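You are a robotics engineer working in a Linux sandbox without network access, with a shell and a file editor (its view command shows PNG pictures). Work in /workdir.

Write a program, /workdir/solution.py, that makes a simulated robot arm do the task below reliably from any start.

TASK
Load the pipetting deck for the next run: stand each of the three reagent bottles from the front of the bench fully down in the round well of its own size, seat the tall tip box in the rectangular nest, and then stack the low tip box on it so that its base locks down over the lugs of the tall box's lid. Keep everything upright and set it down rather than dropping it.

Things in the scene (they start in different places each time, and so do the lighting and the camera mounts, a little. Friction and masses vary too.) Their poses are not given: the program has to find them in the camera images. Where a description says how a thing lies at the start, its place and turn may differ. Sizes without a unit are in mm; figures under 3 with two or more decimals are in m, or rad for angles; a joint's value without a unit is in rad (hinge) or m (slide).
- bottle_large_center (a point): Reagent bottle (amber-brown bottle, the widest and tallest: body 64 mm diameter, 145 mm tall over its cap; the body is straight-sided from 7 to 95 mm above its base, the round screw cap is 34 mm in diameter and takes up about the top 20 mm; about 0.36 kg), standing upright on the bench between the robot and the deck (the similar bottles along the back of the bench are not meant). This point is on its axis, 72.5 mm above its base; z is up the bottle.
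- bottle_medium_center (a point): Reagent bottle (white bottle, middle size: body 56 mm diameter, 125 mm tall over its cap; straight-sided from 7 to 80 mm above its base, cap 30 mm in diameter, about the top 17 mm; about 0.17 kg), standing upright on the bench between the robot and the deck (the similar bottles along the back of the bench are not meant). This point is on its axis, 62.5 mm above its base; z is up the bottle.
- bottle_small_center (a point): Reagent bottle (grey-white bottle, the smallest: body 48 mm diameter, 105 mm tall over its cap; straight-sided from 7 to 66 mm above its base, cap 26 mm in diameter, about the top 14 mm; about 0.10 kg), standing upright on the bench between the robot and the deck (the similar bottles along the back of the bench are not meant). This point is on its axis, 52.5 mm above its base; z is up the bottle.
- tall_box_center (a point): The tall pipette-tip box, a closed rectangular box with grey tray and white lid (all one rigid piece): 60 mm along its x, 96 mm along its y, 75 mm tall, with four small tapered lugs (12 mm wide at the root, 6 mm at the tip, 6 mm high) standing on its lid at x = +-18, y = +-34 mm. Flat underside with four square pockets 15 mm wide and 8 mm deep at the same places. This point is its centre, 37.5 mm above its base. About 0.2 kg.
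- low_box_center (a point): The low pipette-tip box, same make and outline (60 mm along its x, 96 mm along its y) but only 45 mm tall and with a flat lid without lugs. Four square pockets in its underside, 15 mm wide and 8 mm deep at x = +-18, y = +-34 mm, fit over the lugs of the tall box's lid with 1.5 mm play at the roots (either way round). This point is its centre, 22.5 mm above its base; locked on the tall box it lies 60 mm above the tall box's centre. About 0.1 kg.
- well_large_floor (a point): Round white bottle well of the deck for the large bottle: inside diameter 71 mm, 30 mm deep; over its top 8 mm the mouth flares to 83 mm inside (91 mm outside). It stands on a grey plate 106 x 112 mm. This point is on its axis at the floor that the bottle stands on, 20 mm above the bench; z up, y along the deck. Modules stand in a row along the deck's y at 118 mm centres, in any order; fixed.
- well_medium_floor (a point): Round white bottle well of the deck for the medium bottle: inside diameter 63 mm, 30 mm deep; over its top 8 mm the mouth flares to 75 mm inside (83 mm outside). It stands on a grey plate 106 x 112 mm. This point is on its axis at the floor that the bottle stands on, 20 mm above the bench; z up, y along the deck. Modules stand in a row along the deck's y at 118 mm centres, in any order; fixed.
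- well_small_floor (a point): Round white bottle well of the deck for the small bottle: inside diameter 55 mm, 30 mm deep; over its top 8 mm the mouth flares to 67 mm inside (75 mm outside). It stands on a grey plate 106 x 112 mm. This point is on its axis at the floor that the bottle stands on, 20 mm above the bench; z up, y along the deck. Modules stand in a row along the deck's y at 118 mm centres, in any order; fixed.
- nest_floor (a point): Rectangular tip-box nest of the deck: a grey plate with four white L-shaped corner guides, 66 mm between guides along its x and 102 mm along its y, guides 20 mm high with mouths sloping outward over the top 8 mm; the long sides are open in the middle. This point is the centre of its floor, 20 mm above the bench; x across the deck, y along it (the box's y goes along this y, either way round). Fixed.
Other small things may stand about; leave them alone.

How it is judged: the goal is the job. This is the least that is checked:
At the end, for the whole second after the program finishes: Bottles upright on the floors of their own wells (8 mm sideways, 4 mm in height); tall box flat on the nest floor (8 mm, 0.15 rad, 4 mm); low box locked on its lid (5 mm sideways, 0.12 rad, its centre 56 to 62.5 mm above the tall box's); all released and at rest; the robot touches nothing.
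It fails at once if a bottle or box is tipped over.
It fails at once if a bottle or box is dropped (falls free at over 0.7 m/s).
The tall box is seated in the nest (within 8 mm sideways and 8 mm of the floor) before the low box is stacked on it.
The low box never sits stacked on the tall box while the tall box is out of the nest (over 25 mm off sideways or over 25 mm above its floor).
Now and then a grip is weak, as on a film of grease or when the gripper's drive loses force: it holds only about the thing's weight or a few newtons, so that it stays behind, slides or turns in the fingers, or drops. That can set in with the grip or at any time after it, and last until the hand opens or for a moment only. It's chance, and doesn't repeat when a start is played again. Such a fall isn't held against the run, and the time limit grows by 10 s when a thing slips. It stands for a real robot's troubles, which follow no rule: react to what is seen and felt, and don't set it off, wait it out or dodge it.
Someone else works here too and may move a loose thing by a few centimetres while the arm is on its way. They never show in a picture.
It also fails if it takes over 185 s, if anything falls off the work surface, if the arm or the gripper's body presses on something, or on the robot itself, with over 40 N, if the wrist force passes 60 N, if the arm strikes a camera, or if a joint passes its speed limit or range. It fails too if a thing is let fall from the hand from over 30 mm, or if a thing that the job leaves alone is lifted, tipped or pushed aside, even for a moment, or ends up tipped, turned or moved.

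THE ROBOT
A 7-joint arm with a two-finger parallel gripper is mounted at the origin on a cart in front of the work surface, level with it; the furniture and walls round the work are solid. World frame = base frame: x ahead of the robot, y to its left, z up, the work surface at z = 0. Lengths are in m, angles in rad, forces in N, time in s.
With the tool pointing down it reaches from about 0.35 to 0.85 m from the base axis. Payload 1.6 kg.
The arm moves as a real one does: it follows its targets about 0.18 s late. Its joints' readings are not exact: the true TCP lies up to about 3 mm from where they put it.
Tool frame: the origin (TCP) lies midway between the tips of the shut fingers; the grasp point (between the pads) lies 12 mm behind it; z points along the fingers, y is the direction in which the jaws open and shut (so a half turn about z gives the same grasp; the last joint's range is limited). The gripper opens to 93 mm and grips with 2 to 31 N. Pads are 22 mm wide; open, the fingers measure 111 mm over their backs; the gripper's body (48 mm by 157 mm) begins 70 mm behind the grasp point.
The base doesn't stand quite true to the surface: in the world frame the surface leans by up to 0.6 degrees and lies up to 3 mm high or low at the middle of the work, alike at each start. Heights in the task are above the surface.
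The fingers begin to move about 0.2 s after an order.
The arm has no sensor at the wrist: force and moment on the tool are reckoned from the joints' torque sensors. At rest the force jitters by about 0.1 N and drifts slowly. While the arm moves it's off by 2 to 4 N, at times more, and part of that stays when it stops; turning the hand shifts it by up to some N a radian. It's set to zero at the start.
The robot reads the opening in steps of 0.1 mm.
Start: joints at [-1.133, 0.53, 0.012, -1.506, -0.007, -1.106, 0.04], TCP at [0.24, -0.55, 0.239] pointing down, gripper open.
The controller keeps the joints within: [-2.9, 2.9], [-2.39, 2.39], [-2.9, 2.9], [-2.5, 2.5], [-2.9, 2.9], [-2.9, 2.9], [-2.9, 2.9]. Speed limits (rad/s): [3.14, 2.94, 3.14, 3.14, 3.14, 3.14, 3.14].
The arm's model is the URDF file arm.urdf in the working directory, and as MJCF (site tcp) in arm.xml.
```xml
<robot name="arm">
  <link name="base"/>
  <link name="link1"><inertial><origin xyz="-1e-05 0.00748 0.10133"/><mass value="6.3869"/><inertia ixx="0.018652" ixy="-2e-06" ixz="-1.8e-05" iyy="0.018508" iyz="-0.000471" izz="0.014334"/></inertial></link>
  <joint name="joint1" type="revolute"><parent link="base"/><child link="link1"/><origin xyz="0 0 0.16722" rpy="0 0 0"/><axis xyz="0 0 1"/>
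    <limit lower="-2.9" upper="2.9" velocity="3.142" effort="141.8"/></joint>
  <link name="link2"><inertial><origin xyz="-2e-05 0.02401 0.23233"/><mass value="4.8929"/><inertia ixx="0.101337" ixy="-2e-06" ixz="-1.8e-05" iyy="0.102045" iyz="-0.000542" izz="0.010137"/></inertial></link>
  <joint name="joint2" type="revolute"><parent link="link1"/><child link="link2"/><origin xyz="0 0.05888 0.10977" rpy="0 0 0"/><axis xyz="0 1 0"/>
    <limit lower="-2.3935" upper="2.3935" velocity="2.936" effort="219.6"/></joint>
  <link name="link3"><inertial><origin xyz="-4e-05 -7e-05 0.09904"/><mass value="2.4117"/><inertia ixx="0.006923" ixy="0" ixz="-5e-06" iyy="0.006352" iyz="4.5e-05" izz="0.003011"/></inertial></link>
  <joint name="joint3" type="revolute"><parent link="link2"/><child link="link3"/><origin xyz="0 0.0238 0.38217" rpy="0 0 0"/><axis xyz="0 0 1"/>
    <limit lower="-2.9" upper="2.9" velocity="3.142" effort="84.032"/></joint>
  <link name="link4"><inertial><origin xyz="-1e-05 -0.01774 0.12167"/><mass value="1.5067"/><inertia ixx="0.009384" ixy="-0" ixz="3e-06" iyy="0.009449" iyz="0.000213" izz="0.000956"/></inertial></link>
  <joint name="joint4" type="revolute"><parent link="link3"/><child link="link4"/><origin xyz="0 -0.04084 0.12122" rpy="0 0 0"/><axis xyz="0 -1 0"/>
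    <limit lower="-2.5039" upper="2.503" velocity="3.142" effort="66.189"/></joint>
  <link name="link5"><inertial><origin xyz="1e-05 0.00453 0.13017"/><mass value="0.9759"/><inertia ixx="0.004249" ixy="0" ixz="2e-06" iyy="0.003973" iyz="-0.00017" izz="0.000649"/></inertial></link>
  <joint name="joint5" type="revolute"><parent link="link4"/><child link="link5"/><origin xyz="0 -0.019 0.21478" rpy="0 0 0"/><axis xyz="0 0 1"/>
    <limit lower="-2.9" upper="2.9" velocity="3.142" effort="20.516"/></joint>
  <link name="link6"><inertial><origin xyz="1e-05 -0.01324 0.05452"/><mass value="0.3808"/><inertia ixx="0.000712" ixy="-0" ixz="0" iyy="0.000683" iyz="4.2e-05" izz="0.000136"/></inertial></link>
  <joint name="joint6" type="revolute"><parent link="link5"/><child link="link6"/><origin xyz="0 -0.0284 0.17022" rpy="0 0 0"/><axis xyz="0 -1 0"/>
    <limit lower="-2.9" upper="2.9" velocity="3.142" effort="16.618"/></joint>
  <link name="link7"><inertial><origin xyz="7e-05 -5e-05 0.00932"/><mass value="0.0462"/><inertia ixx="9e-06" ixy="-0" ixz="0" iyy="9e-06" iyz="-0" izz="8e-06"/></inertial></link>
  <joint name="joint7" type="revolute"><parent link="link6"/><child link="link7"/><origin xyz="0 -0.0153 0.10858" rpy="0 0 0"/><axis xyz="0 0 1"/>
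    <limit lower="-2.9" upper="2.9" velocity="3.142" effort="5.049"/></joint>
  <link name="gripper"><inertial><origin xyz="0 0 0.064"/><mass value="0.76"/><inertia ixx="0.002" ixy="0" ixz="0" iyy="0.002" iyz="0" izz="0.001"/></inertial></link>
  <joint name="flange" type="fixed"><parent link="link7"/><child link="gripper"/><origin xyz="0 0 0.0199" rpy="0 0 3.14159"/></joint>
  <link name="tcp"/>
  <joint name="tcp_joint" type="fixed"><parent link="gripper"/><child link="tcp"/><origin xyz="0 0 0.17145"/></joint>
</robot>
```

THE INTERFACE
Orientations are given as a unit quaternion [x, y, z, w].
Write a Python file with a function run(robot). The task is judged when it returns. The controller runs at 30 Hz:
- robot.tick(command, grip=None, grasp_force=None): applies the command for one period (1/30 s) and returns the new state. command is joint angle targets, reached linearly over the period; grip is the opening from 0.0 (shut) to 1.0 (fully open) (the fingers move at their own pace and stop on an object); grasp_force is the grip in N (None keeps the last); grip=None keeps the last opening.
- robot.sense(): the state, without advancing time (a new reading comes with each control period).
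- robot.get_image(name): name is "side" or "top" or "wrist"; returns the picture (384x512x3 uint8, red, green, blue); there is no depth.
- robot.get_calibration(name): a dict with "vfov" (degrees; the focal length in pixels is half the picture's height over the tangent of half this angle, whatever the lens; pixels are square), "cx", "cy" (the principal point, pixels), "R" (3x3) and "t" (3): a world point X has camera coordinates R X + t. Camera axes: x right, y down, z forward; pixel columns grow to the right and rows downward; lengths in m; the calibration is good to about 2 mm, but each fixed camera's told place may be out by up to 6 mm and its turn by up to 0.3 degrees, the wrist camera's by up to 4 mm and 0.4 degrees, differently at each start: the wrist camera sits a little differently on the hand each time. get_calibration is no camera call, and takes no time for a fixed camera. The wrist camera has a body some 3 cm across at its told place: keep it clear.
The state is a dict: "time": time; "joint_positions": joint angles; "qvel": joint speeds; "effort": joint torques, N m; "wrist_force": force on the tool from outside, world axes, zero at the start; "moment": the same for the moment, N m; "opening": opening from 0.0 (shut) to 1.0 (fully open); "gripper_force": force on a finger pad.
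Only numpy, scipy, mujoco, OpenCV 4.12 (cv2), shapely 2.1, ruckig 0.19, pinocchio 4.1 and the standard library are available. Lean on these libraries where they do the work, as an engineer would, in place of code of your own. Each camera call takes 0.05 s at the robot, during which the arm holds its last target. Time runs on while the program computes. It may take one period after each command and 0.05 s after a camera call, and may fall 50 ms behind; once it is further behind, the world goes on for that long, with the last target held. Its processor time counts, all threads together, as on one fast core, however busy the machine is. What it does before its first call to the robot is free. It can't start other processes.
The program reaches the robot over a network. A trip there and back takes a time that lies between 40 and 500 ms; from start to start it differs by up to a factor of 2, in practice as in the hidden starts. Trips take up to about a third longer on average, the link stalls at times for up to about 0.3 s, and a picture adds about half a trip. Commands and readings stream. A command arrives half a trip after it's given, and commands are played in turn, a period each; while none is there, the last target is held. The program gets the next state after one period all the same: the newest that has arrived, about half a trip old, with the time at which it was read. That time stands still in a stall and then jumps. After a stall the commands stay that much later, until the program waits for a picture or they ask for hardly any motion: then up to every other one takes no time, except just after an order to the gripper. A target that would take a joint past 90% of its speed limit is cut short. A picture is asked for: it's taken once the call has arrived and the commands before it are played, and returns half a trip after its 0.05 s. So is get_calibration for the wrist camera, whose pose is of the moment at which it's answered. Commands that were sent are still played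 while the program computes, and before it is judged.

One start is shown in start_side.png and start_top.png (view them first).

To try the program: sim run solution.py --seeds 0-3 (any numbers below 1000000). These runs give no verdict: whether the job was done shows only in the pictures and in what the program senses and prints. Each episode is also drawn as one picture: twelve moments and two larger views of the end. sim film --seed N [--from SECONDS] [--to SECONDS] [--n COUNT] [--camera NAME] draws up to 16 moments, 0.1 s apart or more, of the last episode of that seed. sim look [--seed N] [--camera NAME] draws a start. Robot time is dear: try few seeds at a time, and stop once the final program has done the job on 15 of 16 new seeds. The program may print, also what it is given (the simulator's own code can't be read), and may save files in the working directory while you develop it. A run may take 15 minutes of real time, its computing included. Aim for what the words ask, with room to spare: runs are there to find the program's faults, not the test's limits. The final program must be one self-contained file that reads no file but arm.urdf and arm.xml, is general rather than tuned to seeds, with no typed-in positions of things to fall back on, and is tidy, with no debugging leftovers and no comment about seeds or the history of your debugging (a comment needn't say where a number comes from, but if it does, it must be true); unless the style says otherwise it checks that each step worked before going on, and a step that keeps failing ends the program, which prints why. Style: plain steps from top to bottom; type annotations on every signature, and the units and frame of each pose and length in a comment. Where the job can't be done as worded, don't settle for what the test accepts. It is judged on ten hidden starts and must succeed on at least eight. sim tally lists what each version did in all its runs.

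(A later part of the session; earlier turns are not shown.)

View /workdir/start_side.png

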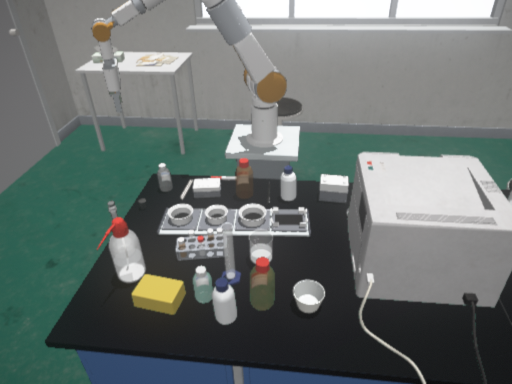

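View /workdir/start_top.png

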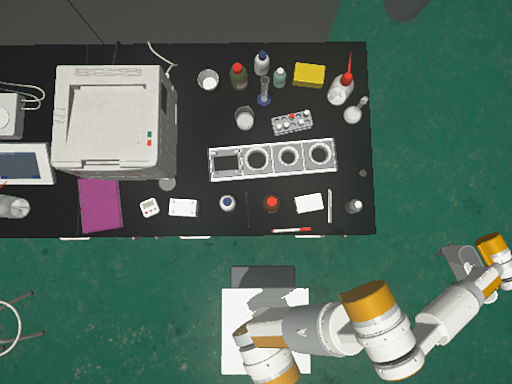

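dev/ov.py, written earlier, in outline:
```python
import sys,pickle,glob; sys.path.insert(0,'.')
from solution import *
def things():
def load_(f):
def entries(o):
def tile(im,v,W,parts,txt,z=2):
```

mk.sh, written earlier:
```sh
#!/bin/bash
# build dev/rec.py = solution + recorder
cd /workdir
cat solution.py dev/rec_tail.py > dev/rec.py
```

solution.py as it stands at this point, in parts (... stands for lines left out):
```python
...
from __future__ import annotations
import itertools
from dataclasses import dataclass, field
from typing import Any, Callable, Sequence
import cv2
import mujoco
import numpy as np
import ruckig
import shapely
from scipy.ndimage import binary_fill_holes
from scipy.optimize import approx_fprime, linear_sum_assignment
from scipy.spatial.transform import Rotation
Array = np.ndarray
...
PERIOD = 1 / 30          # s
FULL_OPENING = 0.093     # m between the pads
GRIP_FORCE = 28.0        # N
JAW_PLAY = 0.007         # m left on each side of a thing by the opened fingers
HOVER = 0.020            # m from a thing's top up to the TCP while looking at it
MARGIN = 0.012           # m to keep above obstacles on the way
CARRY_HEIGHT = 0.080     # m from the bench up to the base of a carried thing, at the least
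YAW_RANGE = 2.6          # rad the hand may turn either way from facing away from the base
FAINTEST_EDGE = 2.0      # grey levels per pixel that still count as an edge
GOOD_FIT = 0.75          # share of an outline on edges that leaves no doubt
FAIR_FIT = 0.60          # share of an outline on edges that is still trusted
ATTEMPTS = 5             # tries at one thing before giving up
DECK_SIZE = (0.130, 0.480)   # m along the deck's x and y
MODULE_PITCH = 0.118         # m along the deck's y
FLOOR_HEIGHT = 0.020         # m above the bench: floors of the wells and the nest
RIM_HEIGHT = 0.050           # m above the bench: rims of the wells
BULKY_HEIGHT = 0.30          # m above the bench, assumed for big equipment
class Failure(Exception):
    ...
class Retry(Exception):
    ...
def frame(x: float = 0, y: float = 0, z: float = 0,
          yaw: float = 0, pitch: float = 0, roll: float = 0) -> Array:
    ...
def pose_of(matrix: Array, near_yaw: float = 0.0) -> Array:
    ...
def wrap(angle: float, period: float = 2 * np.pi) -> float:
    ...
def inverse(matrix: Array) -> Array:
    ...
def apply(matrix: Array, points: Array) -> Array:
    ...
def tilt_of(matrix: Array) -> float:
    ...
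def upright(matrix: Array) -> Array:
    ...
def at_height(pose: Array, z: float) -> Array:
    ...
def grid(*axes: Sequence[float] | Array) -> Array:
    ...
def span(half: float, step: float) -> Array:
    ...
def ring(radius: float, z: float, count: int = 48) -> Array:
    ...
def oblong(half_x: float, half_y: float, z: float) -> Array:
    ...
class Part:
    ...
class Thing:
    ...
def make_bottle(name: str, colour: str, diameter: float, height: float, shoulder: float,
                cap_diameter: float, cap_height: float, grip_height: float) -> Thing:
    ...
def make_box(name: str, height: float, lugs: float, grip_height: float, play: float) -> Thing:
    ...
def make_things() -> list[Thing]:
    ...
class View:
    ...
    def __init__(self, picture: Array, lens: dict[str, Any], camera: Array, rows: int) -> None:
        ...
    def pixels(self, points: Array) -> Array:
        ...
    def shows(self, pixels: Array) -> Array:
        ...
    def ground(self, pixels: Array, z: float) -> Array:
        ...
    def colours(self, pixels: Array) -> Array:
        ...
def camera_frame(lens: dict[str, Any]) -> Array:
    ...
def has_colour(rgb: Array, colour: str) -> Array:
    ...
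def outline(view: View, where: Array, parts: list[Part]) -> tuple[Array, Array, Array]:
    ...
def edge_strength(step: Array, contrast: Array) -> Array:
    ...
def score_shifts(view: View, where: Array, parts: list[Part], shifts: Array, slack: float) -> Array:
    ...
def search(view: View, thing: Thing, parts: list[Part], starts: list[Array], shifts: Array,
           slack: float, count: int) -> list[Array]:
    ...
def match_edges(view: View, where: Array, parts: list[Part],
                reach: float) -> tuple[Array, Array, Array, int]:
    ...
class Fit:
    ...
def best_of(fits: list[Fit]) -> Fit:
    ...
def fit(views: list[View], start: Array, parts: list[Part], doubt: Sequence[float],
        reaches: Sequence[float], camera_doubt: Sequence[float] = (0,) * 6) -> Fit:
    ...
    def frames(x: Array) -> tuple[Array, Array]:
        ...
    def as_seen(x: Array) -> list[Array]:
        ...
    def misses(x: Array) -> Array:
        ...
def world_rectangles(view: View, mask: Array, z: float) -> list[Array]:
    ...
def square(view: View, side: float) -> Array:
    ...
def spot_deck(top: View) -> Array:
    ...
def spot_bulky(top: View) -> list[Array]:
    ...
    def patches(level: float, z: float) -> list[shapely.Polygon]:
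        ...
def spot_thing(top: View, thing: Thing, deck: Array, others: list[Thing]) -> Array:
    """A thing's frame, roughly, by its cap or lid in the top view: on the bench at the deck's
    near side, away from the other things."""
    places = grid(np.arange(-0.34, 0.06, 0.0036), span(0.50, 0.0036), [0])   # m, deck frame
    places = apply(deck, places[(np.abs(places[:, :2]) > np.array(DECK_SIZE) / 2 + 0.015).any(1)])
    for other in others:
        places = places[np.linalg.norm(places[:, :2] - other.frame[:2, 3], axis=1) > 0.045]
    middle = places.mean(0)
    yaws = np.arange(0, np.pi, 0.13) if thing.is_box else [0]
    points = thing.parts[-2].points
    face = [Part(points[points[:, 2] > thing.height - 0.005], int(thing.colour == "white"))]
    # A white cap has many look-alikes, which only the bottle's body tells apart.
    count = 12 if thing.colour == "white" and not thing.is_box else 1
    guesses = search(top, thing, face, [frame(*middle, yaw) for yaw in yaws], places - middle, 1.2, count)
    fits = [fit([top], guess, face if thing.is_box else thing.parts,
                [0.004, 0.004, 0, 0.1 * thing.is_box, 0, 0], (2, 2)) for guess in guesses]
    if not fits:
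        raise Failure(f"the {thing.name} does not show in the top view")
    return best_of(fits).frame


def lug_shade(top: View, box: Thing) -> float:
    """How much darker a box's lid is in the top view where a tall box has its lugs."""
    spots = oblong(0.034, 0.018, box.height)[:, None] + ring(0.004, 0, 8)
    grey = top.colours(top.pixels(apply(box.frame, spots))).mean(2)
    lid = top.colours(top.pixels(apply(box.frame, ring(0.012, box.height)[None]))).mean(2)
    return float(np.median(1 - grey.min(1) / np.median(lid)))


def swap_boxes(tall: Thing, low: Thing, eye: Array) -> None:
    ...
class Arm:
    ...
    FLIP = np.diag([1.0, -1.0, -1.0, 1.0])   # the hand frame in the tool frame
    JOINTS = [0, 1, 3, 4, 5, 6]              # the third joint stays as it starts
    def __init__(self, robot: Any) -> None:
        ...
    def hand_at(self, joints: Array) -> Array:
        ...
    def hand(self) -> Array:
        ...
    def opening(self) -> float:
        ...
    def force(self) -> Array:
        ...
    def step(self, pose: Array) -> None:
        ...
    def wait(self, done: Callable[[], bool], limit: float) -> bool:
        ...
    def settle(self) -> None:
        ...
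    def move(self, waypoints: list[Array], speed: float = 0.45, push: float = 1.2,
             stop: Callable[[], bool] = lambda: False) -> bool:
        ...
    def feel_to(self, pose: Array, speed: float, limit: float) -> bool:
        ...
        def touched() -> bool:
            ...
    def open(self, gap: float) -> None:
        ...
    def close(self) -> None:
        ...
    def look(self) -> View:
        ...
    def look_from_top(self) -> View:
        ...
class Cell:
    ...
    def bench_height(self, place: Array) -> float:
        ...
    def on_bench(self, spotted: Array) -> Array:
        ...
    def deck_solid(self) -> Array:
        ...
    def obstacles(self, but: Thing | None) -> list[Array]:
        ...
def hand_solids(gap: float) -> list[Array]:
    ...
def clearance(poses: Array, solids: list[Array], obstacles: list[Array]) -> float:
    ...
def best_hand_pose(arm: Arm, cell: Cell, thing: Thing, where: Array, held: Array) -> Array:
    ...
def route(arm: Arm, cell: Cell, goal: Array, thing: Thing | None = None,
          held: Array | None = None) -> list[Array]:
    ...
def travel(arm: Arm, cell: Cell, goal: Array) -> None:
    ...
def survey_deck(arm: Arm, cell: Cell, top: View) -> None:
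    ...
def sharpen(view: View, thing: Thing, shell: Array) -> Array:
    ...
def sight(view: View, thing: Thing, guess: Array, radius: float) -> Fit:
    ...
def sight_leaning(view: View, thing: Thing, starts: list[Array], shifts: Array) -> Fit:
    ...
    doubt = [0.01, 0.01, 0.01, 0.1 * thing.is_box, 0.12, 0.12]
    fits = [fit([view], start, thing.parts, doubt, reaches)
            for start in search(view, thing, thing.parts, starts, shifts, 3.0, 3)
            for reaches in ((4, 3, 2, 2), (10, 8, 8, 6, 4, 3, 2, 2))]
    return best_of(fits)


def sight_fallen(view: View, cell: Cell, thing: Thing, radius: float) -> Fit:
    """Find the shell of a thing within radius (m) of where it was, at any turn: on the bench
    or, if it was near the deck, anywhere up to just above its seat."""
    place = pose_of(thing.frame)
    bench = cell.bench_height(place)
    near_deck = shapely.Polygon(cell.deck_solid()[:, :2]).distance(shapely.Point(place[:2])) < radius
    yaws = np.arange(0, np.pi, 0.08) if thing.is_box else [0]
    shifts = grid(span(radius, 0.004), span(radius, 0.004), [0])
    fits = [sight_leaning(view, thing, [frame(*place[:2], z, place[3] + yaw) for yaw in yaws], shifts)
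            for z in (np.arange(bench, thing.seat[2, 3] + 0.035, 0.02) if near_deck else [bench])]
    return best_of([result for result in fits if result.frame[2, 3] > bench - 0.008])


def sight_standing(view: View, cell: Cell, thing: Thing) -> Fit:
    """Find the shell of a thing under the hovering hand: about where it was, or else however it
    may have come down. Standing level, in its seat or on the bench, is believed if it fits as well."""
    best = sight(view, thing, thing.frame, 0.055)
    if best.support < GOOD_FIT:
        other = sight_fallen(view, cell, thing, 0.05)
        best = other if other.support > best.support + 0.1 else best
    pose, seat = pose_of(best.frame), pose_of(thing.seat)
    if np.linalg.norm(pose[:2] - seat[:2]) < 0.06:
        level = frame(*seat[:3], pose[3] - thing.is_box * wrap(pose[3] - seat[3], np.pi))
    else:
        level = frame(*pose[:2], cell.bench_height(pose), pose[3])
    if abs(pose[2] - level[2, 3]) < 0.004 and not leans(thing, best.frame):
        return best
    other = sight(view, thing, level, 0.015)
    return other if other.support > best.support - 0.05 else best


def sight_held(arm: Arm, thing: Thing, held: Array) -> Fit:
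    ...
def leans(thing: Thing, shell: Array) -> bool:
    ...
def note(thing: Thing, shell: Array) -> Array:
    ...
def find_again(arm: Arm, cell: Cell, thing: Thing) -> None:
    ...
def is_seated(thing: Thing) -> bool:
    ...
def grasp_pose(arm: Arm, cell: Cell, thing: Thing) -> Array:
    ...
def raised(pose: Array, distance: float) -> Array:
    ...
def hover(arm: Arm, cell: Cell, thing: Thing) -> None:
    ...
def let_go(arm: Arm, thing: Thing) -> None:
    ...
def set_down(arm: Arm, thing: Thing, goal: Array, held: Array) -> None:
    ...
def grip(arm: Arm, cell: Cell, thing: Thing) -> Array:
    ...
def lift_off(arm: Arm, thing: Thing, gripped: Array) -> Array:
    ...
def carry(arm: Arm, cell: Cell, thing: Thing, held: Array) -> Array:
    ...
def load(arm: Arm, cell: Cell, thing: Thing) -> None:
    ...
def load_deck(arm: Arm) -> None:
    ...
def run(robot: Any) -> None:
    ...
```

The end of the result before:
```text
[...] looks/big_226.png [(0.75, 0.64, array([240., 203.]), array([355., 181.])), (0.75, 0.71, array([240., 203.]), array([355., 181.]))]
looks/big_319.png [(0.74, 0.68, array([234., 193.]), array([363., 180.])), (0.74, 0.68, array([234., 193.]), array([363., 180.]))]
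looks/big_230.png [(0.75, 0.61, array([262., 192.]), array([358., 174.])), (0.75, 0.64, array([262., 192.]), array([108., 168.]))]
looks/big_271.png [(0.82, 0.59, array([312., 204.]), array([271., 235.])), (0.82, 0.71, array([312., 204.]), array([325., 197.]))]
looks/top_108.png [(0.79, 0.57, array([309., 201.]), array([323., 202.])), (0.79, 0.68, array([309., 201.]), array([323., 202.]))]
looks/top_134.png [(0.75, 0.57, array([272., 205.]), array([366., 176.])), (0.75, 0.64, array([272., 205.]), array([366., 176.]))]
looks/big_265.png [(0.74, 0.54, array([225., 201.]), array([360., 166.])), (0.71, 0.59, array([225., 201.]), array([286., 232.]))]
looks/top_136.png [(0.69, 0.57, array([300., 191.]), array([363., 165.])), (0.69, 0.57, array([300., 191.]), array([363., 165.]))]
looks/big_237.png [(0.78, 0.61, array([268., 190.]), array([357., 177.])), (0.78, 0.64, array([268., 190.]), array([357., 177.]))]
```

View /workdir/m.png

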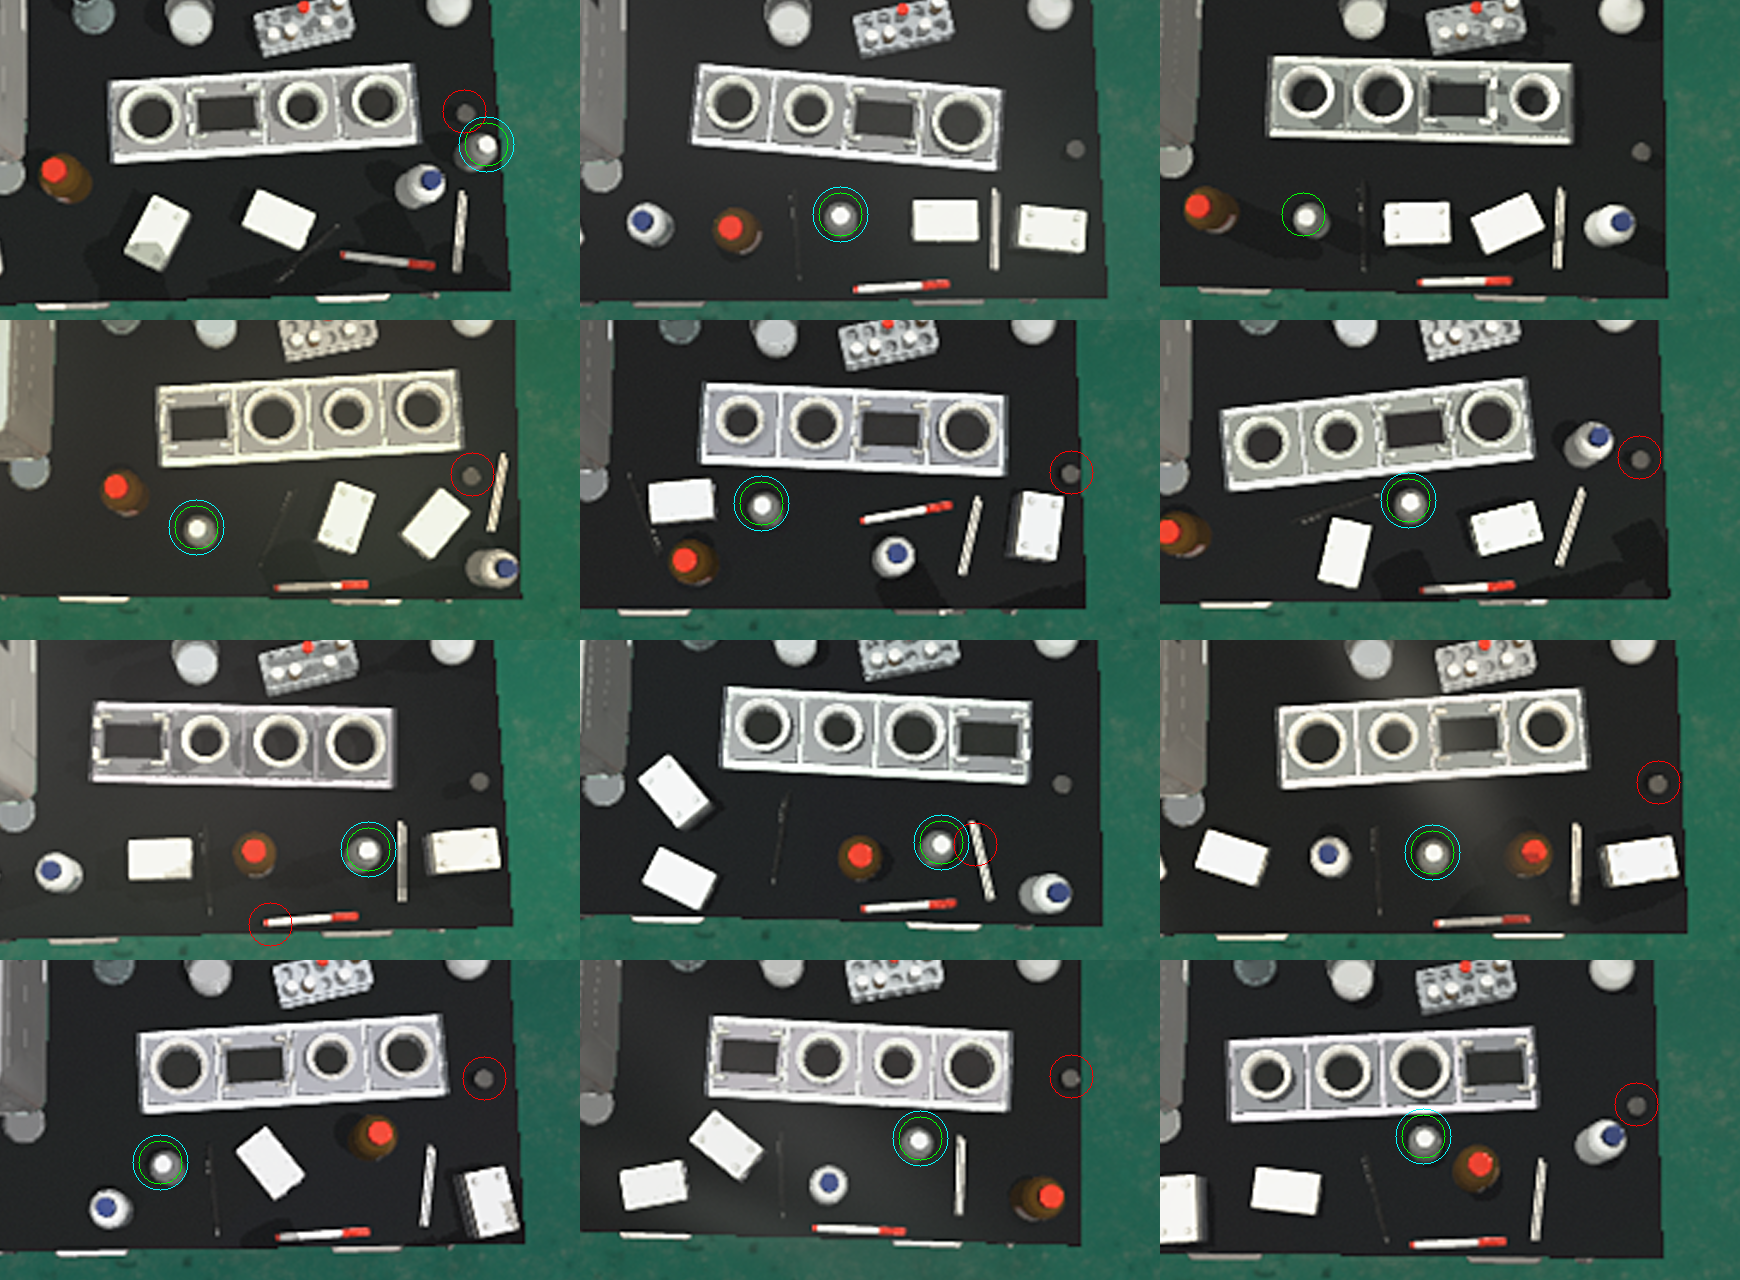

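```bash
cd /workdir && cat > dev/t111.py <<'E'
import sys,types; sys.path.insert(0,'dev')
from ov import *
import solution as m, solution_v13 as old
from multiprocessing import Pool
cal=pickle.load(open('data/p0.pkl','rb'))['top'][1]
def job(f):
    im=cv2.imread(f); top=View(im[...,::-1],cal,camera_frame(cal),384); d=spot_deck(top)
    T=old.make_things()
    for i,th in enumerate(T[:3]): th.frame=old.spot_thing(top,th,d,T[:i])
    true=T[2].frame
    pool=[]; bo=m.best_of; m.best_of=lambda fs:(pool.append(fs),bo(fs))[1]
    th=make_things()[2]; spot_thing(top,th,d,T[:2]); m.best_of=bo
    P1=[Part(p.points,1) for p in th.parts]; z=np.zeros((1,3)); rows=[];ok=[]
    for r in pool[0]:
        b=fit([top],r.frame,P1,[.004,.004,0,0,0,0],(2,2))
        s0=score_shifts(top,r.frame,th.parts,z,1.2)[0]; s1=score_shifts(top,b.frame,P1,z,1.2)[0]
        rows.append([r.support,b.support,s0,s1,r.support*s0,b.support*s1]); ok.append(np.linalg.norm((r.frame-true)[:2,3])<.015)
    rows=np.array(rows); ok=np.array(ok)
    return rows[ok].max(0)-(rows[~ok].max(0) if (~ok).any() else 0)
R=np.array(Pool(4).map(job,sorted(glob.glob('looks/big_*.png')+glob.glob('looks/top_*.png'))))
print(np.sort(R,0)[:8].round(2)); print(np.median(R,0))
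E
OMP_NUM_THREADS=1 python dev/t111.py
```

```text
[[-0.05  0.07  0.06  0.27 -0.    0.28]
 [ 0.    0.11  0.08  0.31  0.06  0.36]
 [ 0.01  0.12  0.1   0.31  0.21  0.36]
 [ 0.04  0.14  0.14  0.32  0.23  0.37]
 [ 0.06  0.14  0.15  0.32  0.23  0.37]
 [ 0.11  0.15  0.16  0.32  0.26  0.38]
 [ 0.11  0.15  0.16  0.32  0.27  0.38]
 [ 0.11  0.15  0.16  0.33  0.28  0.38]]
[0.2716 0.3214 0.2379 0.3831 0.4511 0.5216]
```

```bash
cd /workdir && python - <<'E'
s=open('solution.py').read()
a=s.index("    points = thing.parts[-2].points"); b=s.index("def lug_shade")
s=s[:a]+'''    points, contrast = thing.parts[-2].points, int(thing.colour == "white")
    face = [Part(points[points[:, 2] > thing.height - 0.005], contrast)]
    whole = face if thing.is_box else [Part(part.points, contrast) for part in thing.parts]
    # A white cap has many look-alikes, which only the bottle's body tells apart.
    count = 12 if thing.colour == "white" and not thing.is_box else 1
    guesses = search(top, thing, face, [frame(*middle, yaw) for yaw in yaws], places - middle, 1.2, count)
    found = [fit([top], guess, whole, [0.004, 0.004, 0, 0.1 * thing.is_box, 0, 0], (2, 2)).frame
             for guess in guesses]
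    if not found:
        raise Failure(f"the {thing.name} does not show in the top view")
    return max(found, key=lambda where: score_shifts(top, where, whole, np.zeros((1, 3)), 1.2)[0])


'''+s[b:]
open('solution.py','w').write(s)
E
OMP_NUM_THREADS=1 python dev/replay_top.py
cat > dev/replay_f.py <<'E'
import sys,types,time; sys.path.insert(0,'dev')
from ov import *
import solution as new, solution_v13 as old
from multiprocessing import Pool
def job(f):
    o=load_(f); out=[]
    if 'log' not in o or not o['log'] or len(o['log'][0])<9: return out
    L=o['log']; seats=[e for e in L if e[0]=='sight' and 'bottle' in e[2] and e[4]>.85 and .015<e[3][2,3]<.03]
    for j,(kind,i,n,F,sup,mount,hand,skew,args) in enumerate(L):
        if kind!='sight_fallen' or n!='tall box': continue
        g=L[j-1][8][0] if L[j-1][1]==i and L[j-1][8] else upright(F)
        th={t.name:t for t in new.make_things()}[n]; th.frame=g; th.seat=frame(z=.023)
        v=View(o['images'][i][1],o['cal']['wrist'],hand@mount,338); t0=time.process_time()
        c=Cell([],frame(*g[:2,3],.003),[],None); r=sight_fallen(v,c,th,.05)
        print(f[-10:-4],f"{o['images'][i][2]['time']:.1f} {sup:.2f}->{r.support:.2f}",((r.frame-F)[:3,3]*1000).round(1),f'{time.process_time()-t0:.2f}s')
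        out.append(tile(o['images'][i][1],v,r.frame,th.parts,f"{f[-10:-4]} {o['images'][i][2]['time']:.1f} {sup:.2f}->{r.support:.2f}",1.3))
    return out
sheet(sum(Pool(4).map(job,sorted(glob.glob('data/r_*'))),[]),6)
E
OMP_NUM_THREADS=1 python dev/replay_f.py
```

View /workdir/m.png

```text
168 [0. 0. 0. 0. 0.]
looks/big_248.png [0.  0.  7.3 0.  0. ]
[0.16 0.14 0.02 0.02 0.03 0.04 0.07 0.   0.08 0.04 0.01 0.01 0.02 0.02 0.01 0.05 0.11 0.01 0.01 0.02 0.  ]
801435 73.3 0.00->0.00 [-48. -48.   3.] 0.18s
801777 69.7 1.00->1.00 [-0.2  0.1 -0.2] 0.43s
030652 75.6 0.81->0.84 [  7.4 -15.1 -24.8] 0.92s
030652 82.1 0.72->0.86 [  8.  -13.2 -21.3] 0.71s
030652 84.1 0.69->0.93 [ 0.8 -0.6  0.5] 0.76s
030652 95.6 0.81->0.70 [-1.  11.1  8.2] 0.75s
030652 100.3 0.84->0.64 [ 1.5 15.1  8.5] 0.68s
030652 115.6 0.74->0.84 [ 0.1 -0.7  0.1] 0.89s
670559 76.0 0.71->0.50 [ 8.2  2.5 41.8] 0.59s
670559 78.4 0.51->0.35 [ 6.8 14.6 21.5] 0.68s
670559 81.1 0.77->0.51 [ 27.  -49.   44.9] 0.70s
670559 83.7 0.52->0.41 [41.1 29.2 -5.1] 0.81s
670559 86.4 0.74->0.47 [-5.8 12.9 12.3] 0.70s
670559 88.9 0.58->0.44 [ 5.3  4.4 -0.9] 0.86s
670559 91.6 0.72->0.47 [41.2 16.2 41.4] 0.74s
670559 94.1 0.55->0.41 [  2.1 -10.2  -0.3] 0.81s
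670559 96.8 0.71->0.51 [ 6.5 13.6  9.6] 0.73s
670559 99.3 0.53->0.49 [52.4 54.   0.8] 0.94s
670559 102.1 0.76->0.53 [43.3 17.  48.2] 0.79s
670738 58.9 0.71->0.45 [-1.6  2.4  2.4] 0.47s
670738 69.6 0.82->0.52 [ 2.8 22.4 18.1] 0.44s
670738 76.1 0.62->0.43 [36.3 -4.7  7.8] 0.71s
670738 78.7 0.83->0.55 [ 3.1  3.8 10.5] 0.49s
670738 81.0 0.55->0.47 [-4.4  1.2 -8. ] 0.71s
670738 83.4 0.81->0.57 [ 1.1  0.7 -0.5] 0.48s
670738 86.2 0.55->0.43 [-2.1 -0.2 -2.2] 0.53s
670738 89.3 0.83->0.55 [ 2.7  2.3 16.7] 0.50s
670738 91.6 0.57->0.44 [-14.7   3.6  12.6] 0.79s
670738 94.1 0.82->0.53 [ 3.6  1.9 15.7] 0.50s
670738 96.3 0.60->0.45 [33.4 13.5 -4.9] 0.71s
670738 98.9 0.81->0.54 [-0.   0.2  0.7] 0.48s
```

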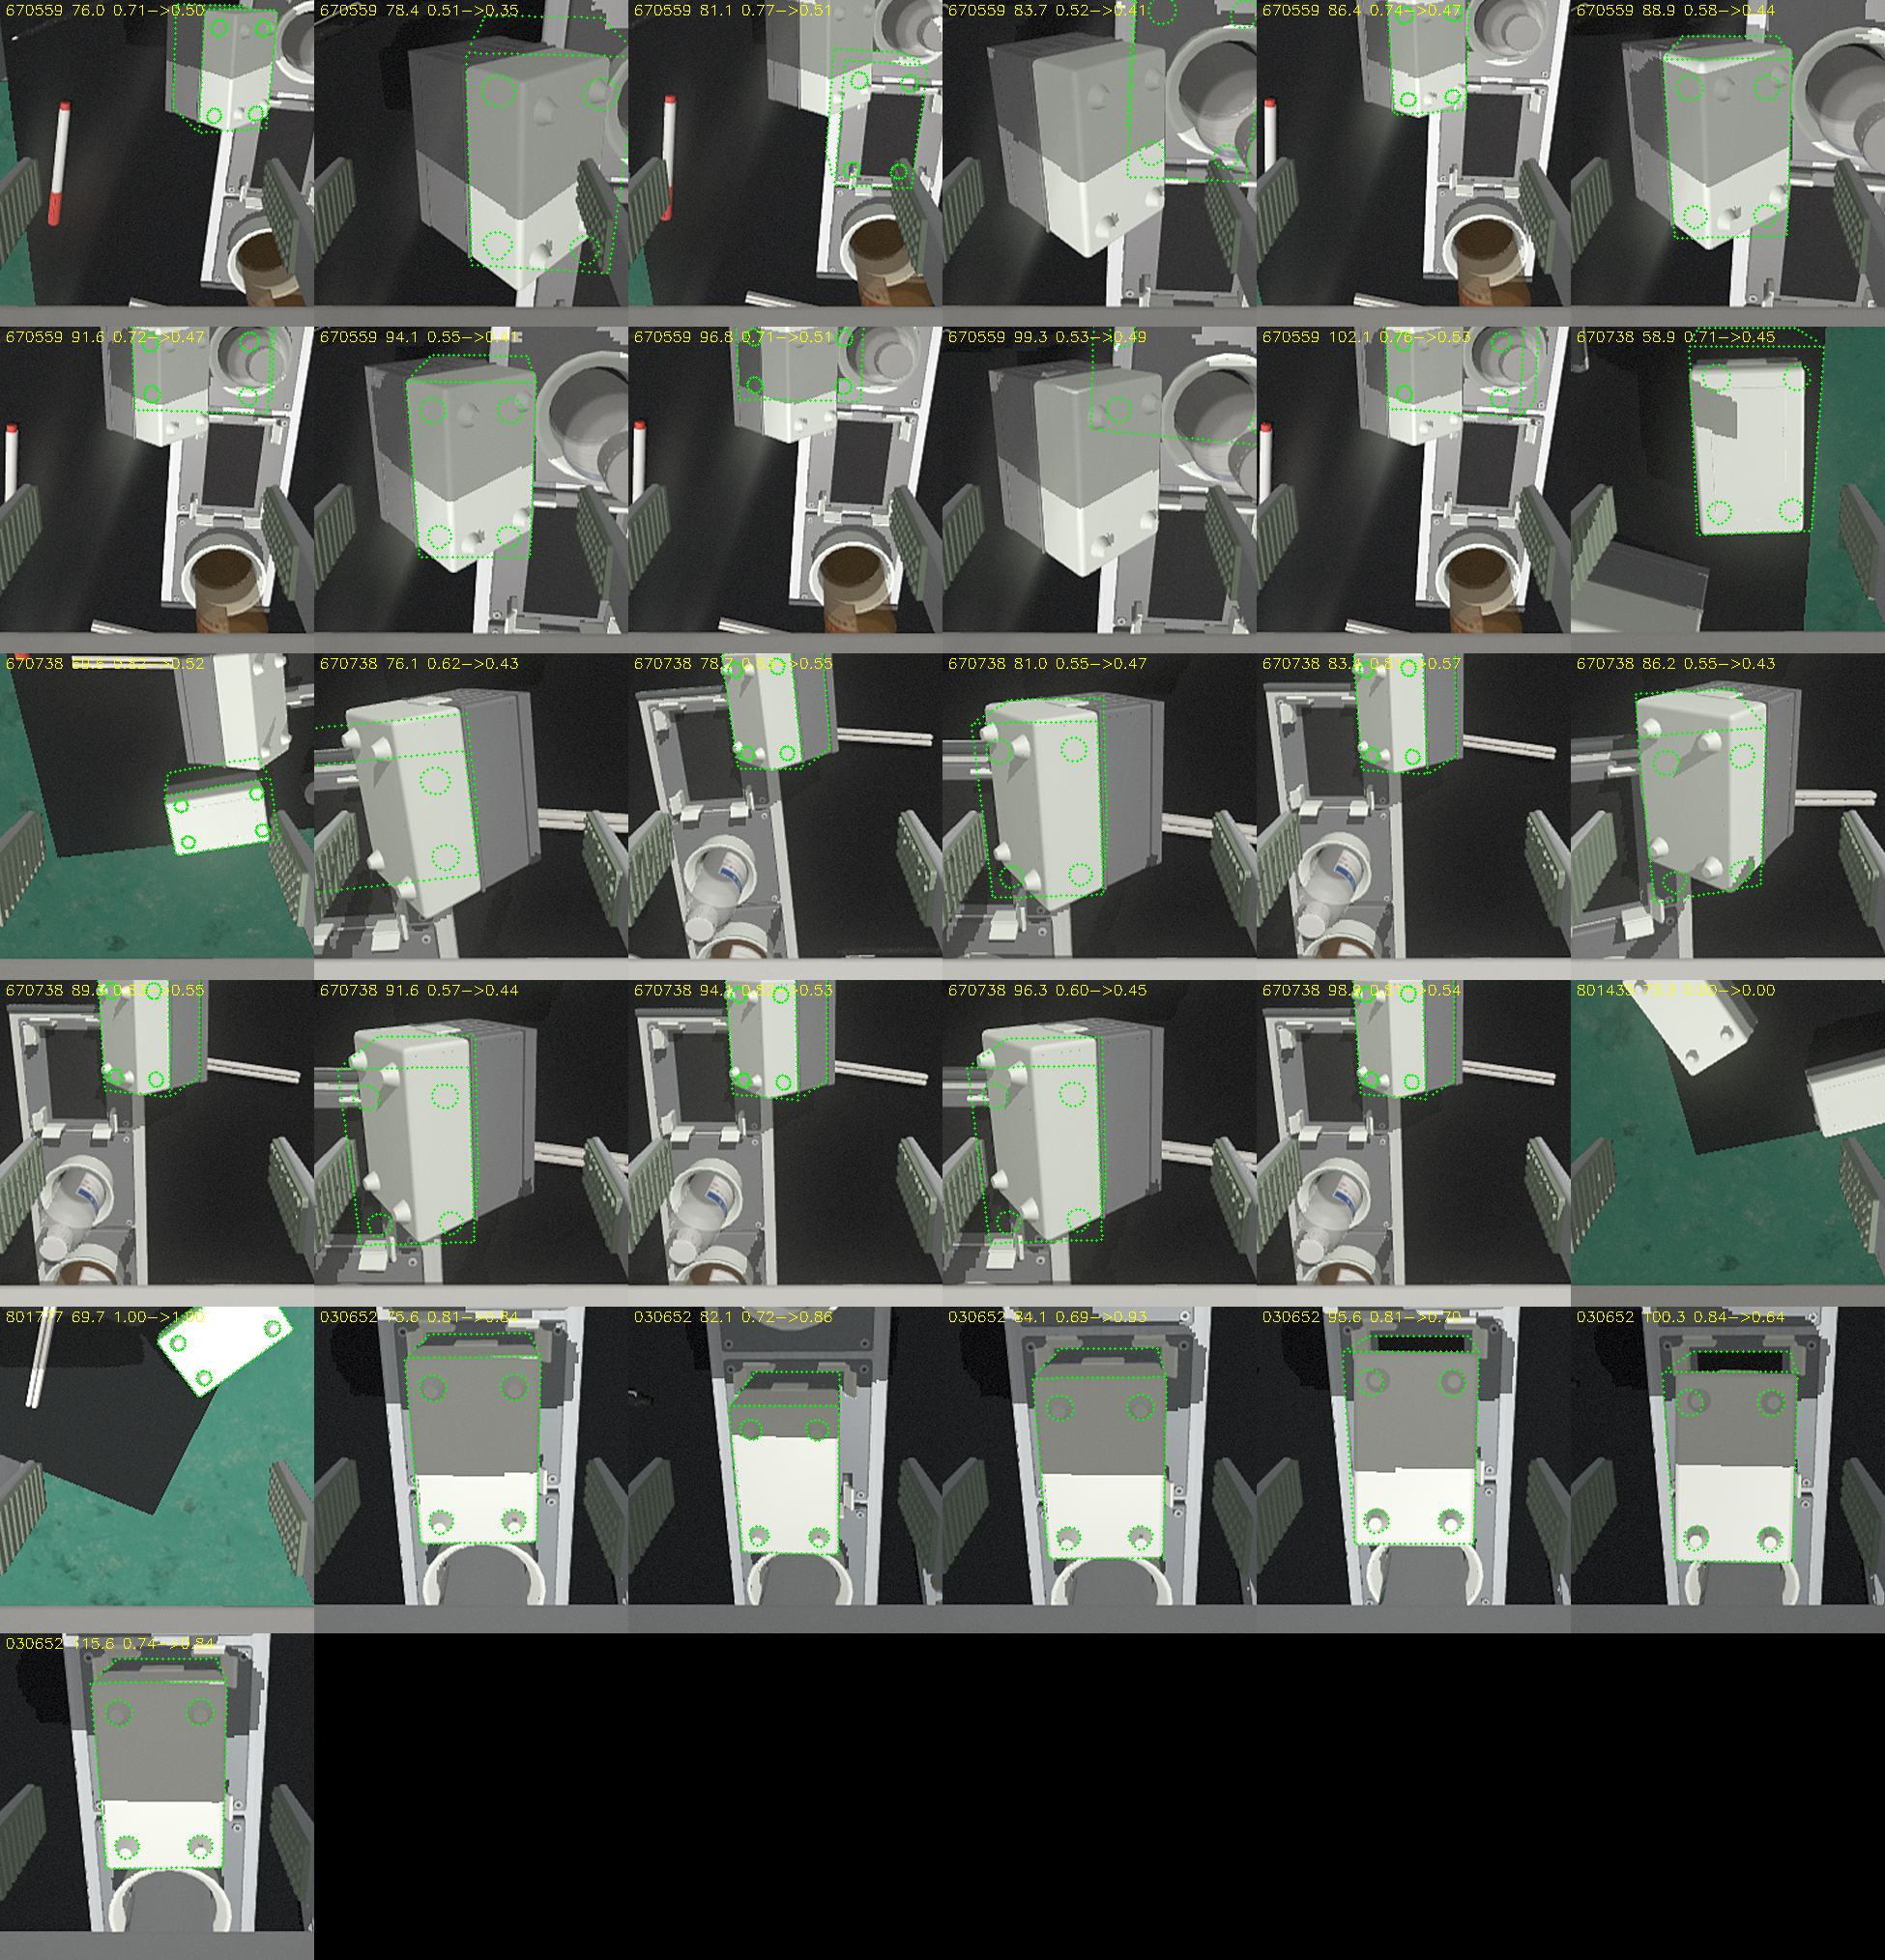

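```bash
cd /workdir && python - <<'E'
s=open('solution.py').read()
old=s[s.index("    yaws = np.arange(0, np.pi, 0.08)"):s.index("    return best_of([result for result in fits if result.frame[2, 3] > bench")]
new='''    turns = grid(np.arange(0, np.pi, 0.08) if thing.is_box else [0], [0], [0])   # rad: yaw, pitch, roll
    if thing.is_box and near_deck:
        turns = np.r_[turns, grid([0], span(0.2, 0.1), span(0.2, 0.2))]
    shifts = grid(span(radius, 0.004), span(radius, 0.004), [0])
    fits = [sight_leaning(view, thing, [frame(*place[:2], z, place[3]) @ frame(0, 0, 0, *turn)
                                        for turn in turns], shifts)
            for z in (np.arange(bench, thing.seat[2, 3] + 0.035, 0.02) if near_deck else [bench])]
'''
s=s.replace(old,new)
open('solution.py','w').write(s)
E
OMP_NUM_THREADS=1 python dev/replay_f.py; cat > dev/q.py <<'E'
import sys,types; sys.path.insert(0,'dev')
from ov import *
o=load_(glob.glob('data/r_*801435.pkl')[0]); T=[]
for kind,i,n,F,sup,mount,hand,skew,args in o['log']:
    t=o['images'][i][2]['time']
    if n=='tall box' and 78<t<95 and kind=='sight':
        th=make_things()[3]; th.frame=args[0]; th.seat=frame(z=.023); v=View(o['images'][i][1],o['cal']['wrist'],hand@mount,338)
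        r=sight_fallen(v,Cell([],frame(*F[:2,3],.003),[],None),th,.05); print(t,sup,r.support,pose_of(F),pose_of(r.frame))
        T.append(tile(o['images'][i][1],v,r.frame,th.parts,f"{t:.1f} {r.support:.2f}",2))
o=load_(glob.glob('data/r_*030652.pkl')[0])
for kind,i,n,F,sup,mount,hand,skew,args in o['log']:
    t=o['images'][i][2]['time']
    if 95<t<103 and kind=='sight_fallen':
        th=make_things()[3]; th.frame=upright(F); th.seat=frame(z=.023); v=View(o['images'][i][1],o['cal']['wrist'],hand@mount,338)
        r=sight_fallen(v,Cell([],frame(*F[:2,3],.003),[],None),th,.05); print(t,sup,r.support,pose_of(F),pose_of(r.frame))
        T.append(tile(o['images'][i][1],v,r.frame,th.parts,f"{t:.1f} {r.support:.2f}",2))
sheet(T,3)
E
python dev/q.py
```

View /workdir/m.png

```text
801435 73.3 0.00->0.00 [-48. -48.   3.] 0.28s
801777 69.7 1.00->1.00 [ 1.  -0.5 -0.2] 0.53s
030652 75.6 0.81->0.84 [  7.4 -15.1 -24.8] 1.31s
030652 82.1 0.72->0.86 [  8.  -13.2 -21.3] 1.04s
030652 84.1 0.69->0.93 [ 0.7 -0.6  0.5] 1.14s
030652 95.6 0.81->0.93 [-0.8 -2.6  2.1] 1.36s
030652 100.3 0.84->0.90 [ 0.   0.  -0.4] 1.11s
030652 115.6 0.74->0.57 [-13.7  13.6  26.3] 1.40s
670559 76.0 0.71->0.50 [ 8.2  2.5 41.8] 0.83s
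670559 78.4 0.51->0.43 [-8.7  0.3  4.3] 0.90s
670559 81.1 0.77->0.54 [66.4 33.4 38.6] 0.95s
670559 83.7 0.52->0.43 [42.6 35.9 18.7] 1.16s
670559 86.4 0.74->0.49 [-9.7 -0.   6.1] 1.02s
670559 88.9 0.58->0.45 [57.3 39.9 34.4] 1.18s
670559 91.6 0.72->0.58 [-23.   15.5  27.8] 0.94s
670559 94.1 0.55->0.50 [50.1 25.  34.8] 1.07s
670559 96.8 0.71->0.51 [ 6.5 13.6  9.6] 0.92s
670559 99.3 0.53->0.46 [-17.5  -4.4   8.6] 1.09s
670559 102.1 0.76->0.53 [43.3 17.  48.2] 0.99s
670738 58.9 0.71->0.37 [21.4 -9.5 29.4] 0.59s
670738 69.6 0.82->0.49 [22.2 24.  47.9] 0.51s
670738 76.1 0.62->0.50 [20.9  3.2 -3.1] 0.98s
670738 78.7 0.83->0.55 [-5.1  2.9 27.8] 0.66s
670738 81.0 0.55->0.55 [-4.1 10.9 13. ] 0.92s
670738 83.4 0.81->0.45 [ -9.9  -3.7 -13.8] 0.62s
670738 86.2 0.55->0.47 [-6.5 -5.6 -1. ] 0.68s
670738 89.3 0.83->0.54 [-5.   2.1 34.5] 0.59s
670738 91.6 0.57->0.49 [-15.1  -7.   56.4] 0.93s
670738 94.1 0.82->0.53 [ 3.6  1.9 15.7] 0.59s
670738 96.3 0.60->0.49 [34.4 15.6  7.4] 0.95s
670738 98.9 0.81->0.53 [-8.  -0.9 17.8] 0.61s
79.4083 0.7635135135135135 0.8915094339622641 [ 0.3862 -0.2561  0.0049  1.9563 -0.0059 -0.0012] [ 0.3947 -0.2523  0.0054  1.9547 -0.0106 -0.1378]
82.05 0.7478991596638656 0.8291139240506329 [ 0.3866 -0.256   0.005   1.9543 -0.0044 -0.0002] [ 0.3949 -0.2522  0.0053  1.9527 -0.0121 -0.1369]
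89.1 0.7972972972972973 0.8957345971563981 [ 0.3855 -0.2609  0.0045  1.9289 -0.006  -0.0011] [ 0.3944 -0.2575  0.0058  1.9262 -0.0095 -0.1407]
91.6 0.7796610169491526 0.8407643312101911 [ 0.3858 -0.2606  0.0049  1.9259 -0.0042 -0.0006] [ 0.3942 -0.2571  0.0052  1.9253 -0.0123 -0.1365]
95.6417 0.8098591549295775 0.9402173913043478 [ 0.6261  0.0447  0.0331 -1.5689 -0.1286  0.0042] [ 0.6258  0.0422  0.0353 -1.5728 -0.2019  0.0025]
100.3 0.8416666666666667 0.9130434782608695 [ 0.6257  0.0418  0.0353 -1.5737 -0.2119  0.0015] [ 0.6258  0.0419  0.0348 -1.571  -0.2028  0.0016]
```

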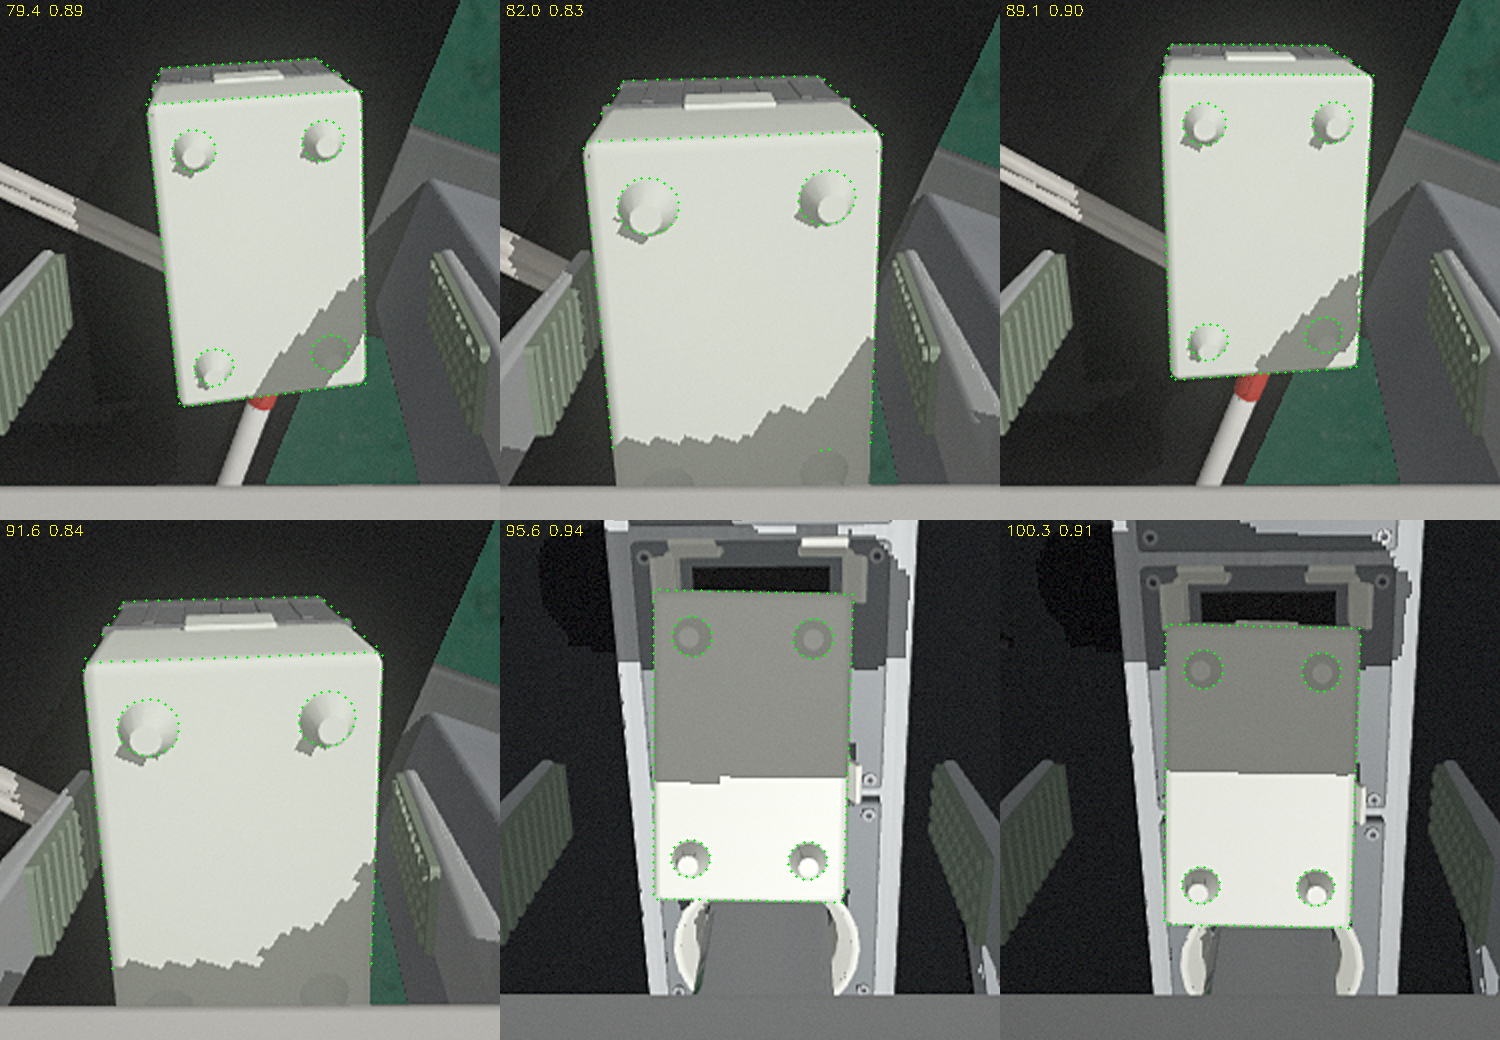

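```bash
cd /workdir && python - <<'E'
s=open('solution.py').read()
old=s[s.index("    turns = grid(np.arange(0, np.pi, 0.08)"):s.index("    return best_of([result for result in fits if result.frame[2, 3] > bench")]
new='''    level = [frame(yaw=yaw) for yaw in np.arange(0, np.pi, 0.08)]
    leaning = [frame(pitch=pitch, roll=roll) for pitch, roll in grid(span(0.2, 0.1), span(0.2, 0.2))]
    shifts = grid(span(radius, 0.004), span(radius, 0.004), [0])
    fits = [sight_leaning(view, thing, [frame(*place[:2], z, place[3]) @ turn for turn in turns], shifts)
            for turns in ([level, leaning] if thing.is_box else [[frame()]])
            for z in (np.arange(bench, thing.seat[2, 3] + 0.035, 0.02) if near_deck else [bench])]
'''
s=s.replace(old,new)
open('solution.py','w').write(s)
E
OMP_NUM_THREADS=1 python dev/replay_f.py | head -12; python dev/q.py; sh dev/mk.sh; sim run dev/rec.py --seeds 1005 2>&1 | tail -40
```

```text
801435 73.3 0.00->0.00 [-48. -48.   3.] 0.27s
801777 69.7 1.00->1.00 [-0.2  0.1 -0.2] 0.71s
030652 75.6 0.81->0.84 [  7.4 -15.1 -24.8] 1.53s
030652 82.1 0.72->0.86 [  8.  -13.2 -21.3] 1.38s
030652 84.1 0.69->0.93 [ 0.8 -0.6  0.5] 1.48s
030652 95.6 0.81->0.93 [-0.8 -2.6  2.1] 1.53s
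030652 100.3 0.84->0.90 [ 0.   0.  -0.4] 1.28s
030652 115.6 0.74->0.84 [ 0.1 -0.7  0.1] 1.61s
670559 76.0 0.71->0.50 [ 8.2  2.5 41.8] 0.97s
670559 78.4 0.51->0.43 [-8.7  0.3  4.3] 1.20s
670559 81.1 0.77->0.54 [66.4 33.4 38.6] 1.27s
670559 83.7 0.52->0.43 [42.6 35.9 18.7] 1.46s
79.4083 0.7635135135135135 0.8915094339622641 [ 0.3862 -0.2561  0.0049  1.9563 -0.0059 -0.0012] [ 0.3947 -0.2523  0.0054  1.9547 -0.0106 -0.1378]
82.05 0.7478991596638656 0.8291139240506329 [ 0.3866 -0.256   0.005   1.9543 -0.0044 -0.0002] [ 0.3949 -0.2522  0.0053  1.9527 -0.0121 -0.1369]
89.1 0.7972972972972973 0.8957345971563981 [ 0.3855 -0.2609  0.0045  1.9289 -0.006  -0.0011] [ 0.3941 -0.2576  0.0057 -1.2149  0.0094  0.1367]
91.6 0.7796610169491526 0.8407643312101911 [ 0.3858 -0.2606  0.0049  1.9259 -0.0042 -0.0006] [ 0.3942 -0.2571  0.0052  1.9253 -0.0123 -0.1365]
95.6417 0.8098591549295775 0.9402173913043478 [ 0.6261  0.0447  0.0331 -1.5689 -0.1286  0.0042] [ 0.6258  0.0422  0.0353 -1.5728 -0.2019  0.0025]
100.3 0.8416666666666667 0.9130434782608695 [ 0.6257  0.0418  0.0353 -1.5737 -0.2119  0.0015] [ 0.6258  0.0419  0.0348 -1.571  -0.2028  0.0016]
seed 1005: ran (97.52 s, 4.48 s of it while the program computed)
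  peaks (forces smoothed over 0.04 s; joint_speed as a share of its limit): {'wrist_N': 11.74, 'joint_speed': 0.66}
  printed:
    data/r_1799226689471.pkl
    10.0 deck 627.3 -2.7 3.4 | 0.030 0.001 0.004 top [0.0047 0.0056 0.    ]
    26.5 hover large bottle s=0.95 0.4 -0.4 -1.5 | -1.601 0.000 0.000
    large bottle: seated, 0.6 mm off centre, -1.5 mm in height
    43.3 hover medium bottle s=0.96 -0.8 0.1 -1.1 | -1.601 0.000 0.000
    medium bottle: seated, 0.8 mm off centre, -1.1 mm in height
    59.6 hover small bottle s=0.93 -0.4 0.2 -0.0 | -1.601 0.000 0.000
    small bottle: seated, 0.5 mm off centre, -0.0 mm in height
    76.2 hover tall box s=0.85 -0.5 0.2 1.0 | 0.001 0.000 0.000
    tall box: seated, 0.5 mm off centre, +1.0 mm in height
    88.8   held low box s=0.93 -0.1 -0.0 -0.2 | -0.009 0.001 -0.000 op 59.8 gf 14
    92.9   feel v=0.007 free=True dz=0.1
    94.9   low box s=0.95 -0.2 0.1 4.1 | -0.003 0.000 0.000 t=0.003
    94.9 hover low box s=0.95 -0.3 0.1 0.2 | -0.003 0.000 0.000
    low box: seated, 0.3 mm off centre, +0.2 mm in height
    The deck is loaded.
seed 1005 drawn, picture: /workdir/pics/film_41_1005.png
1 run
```

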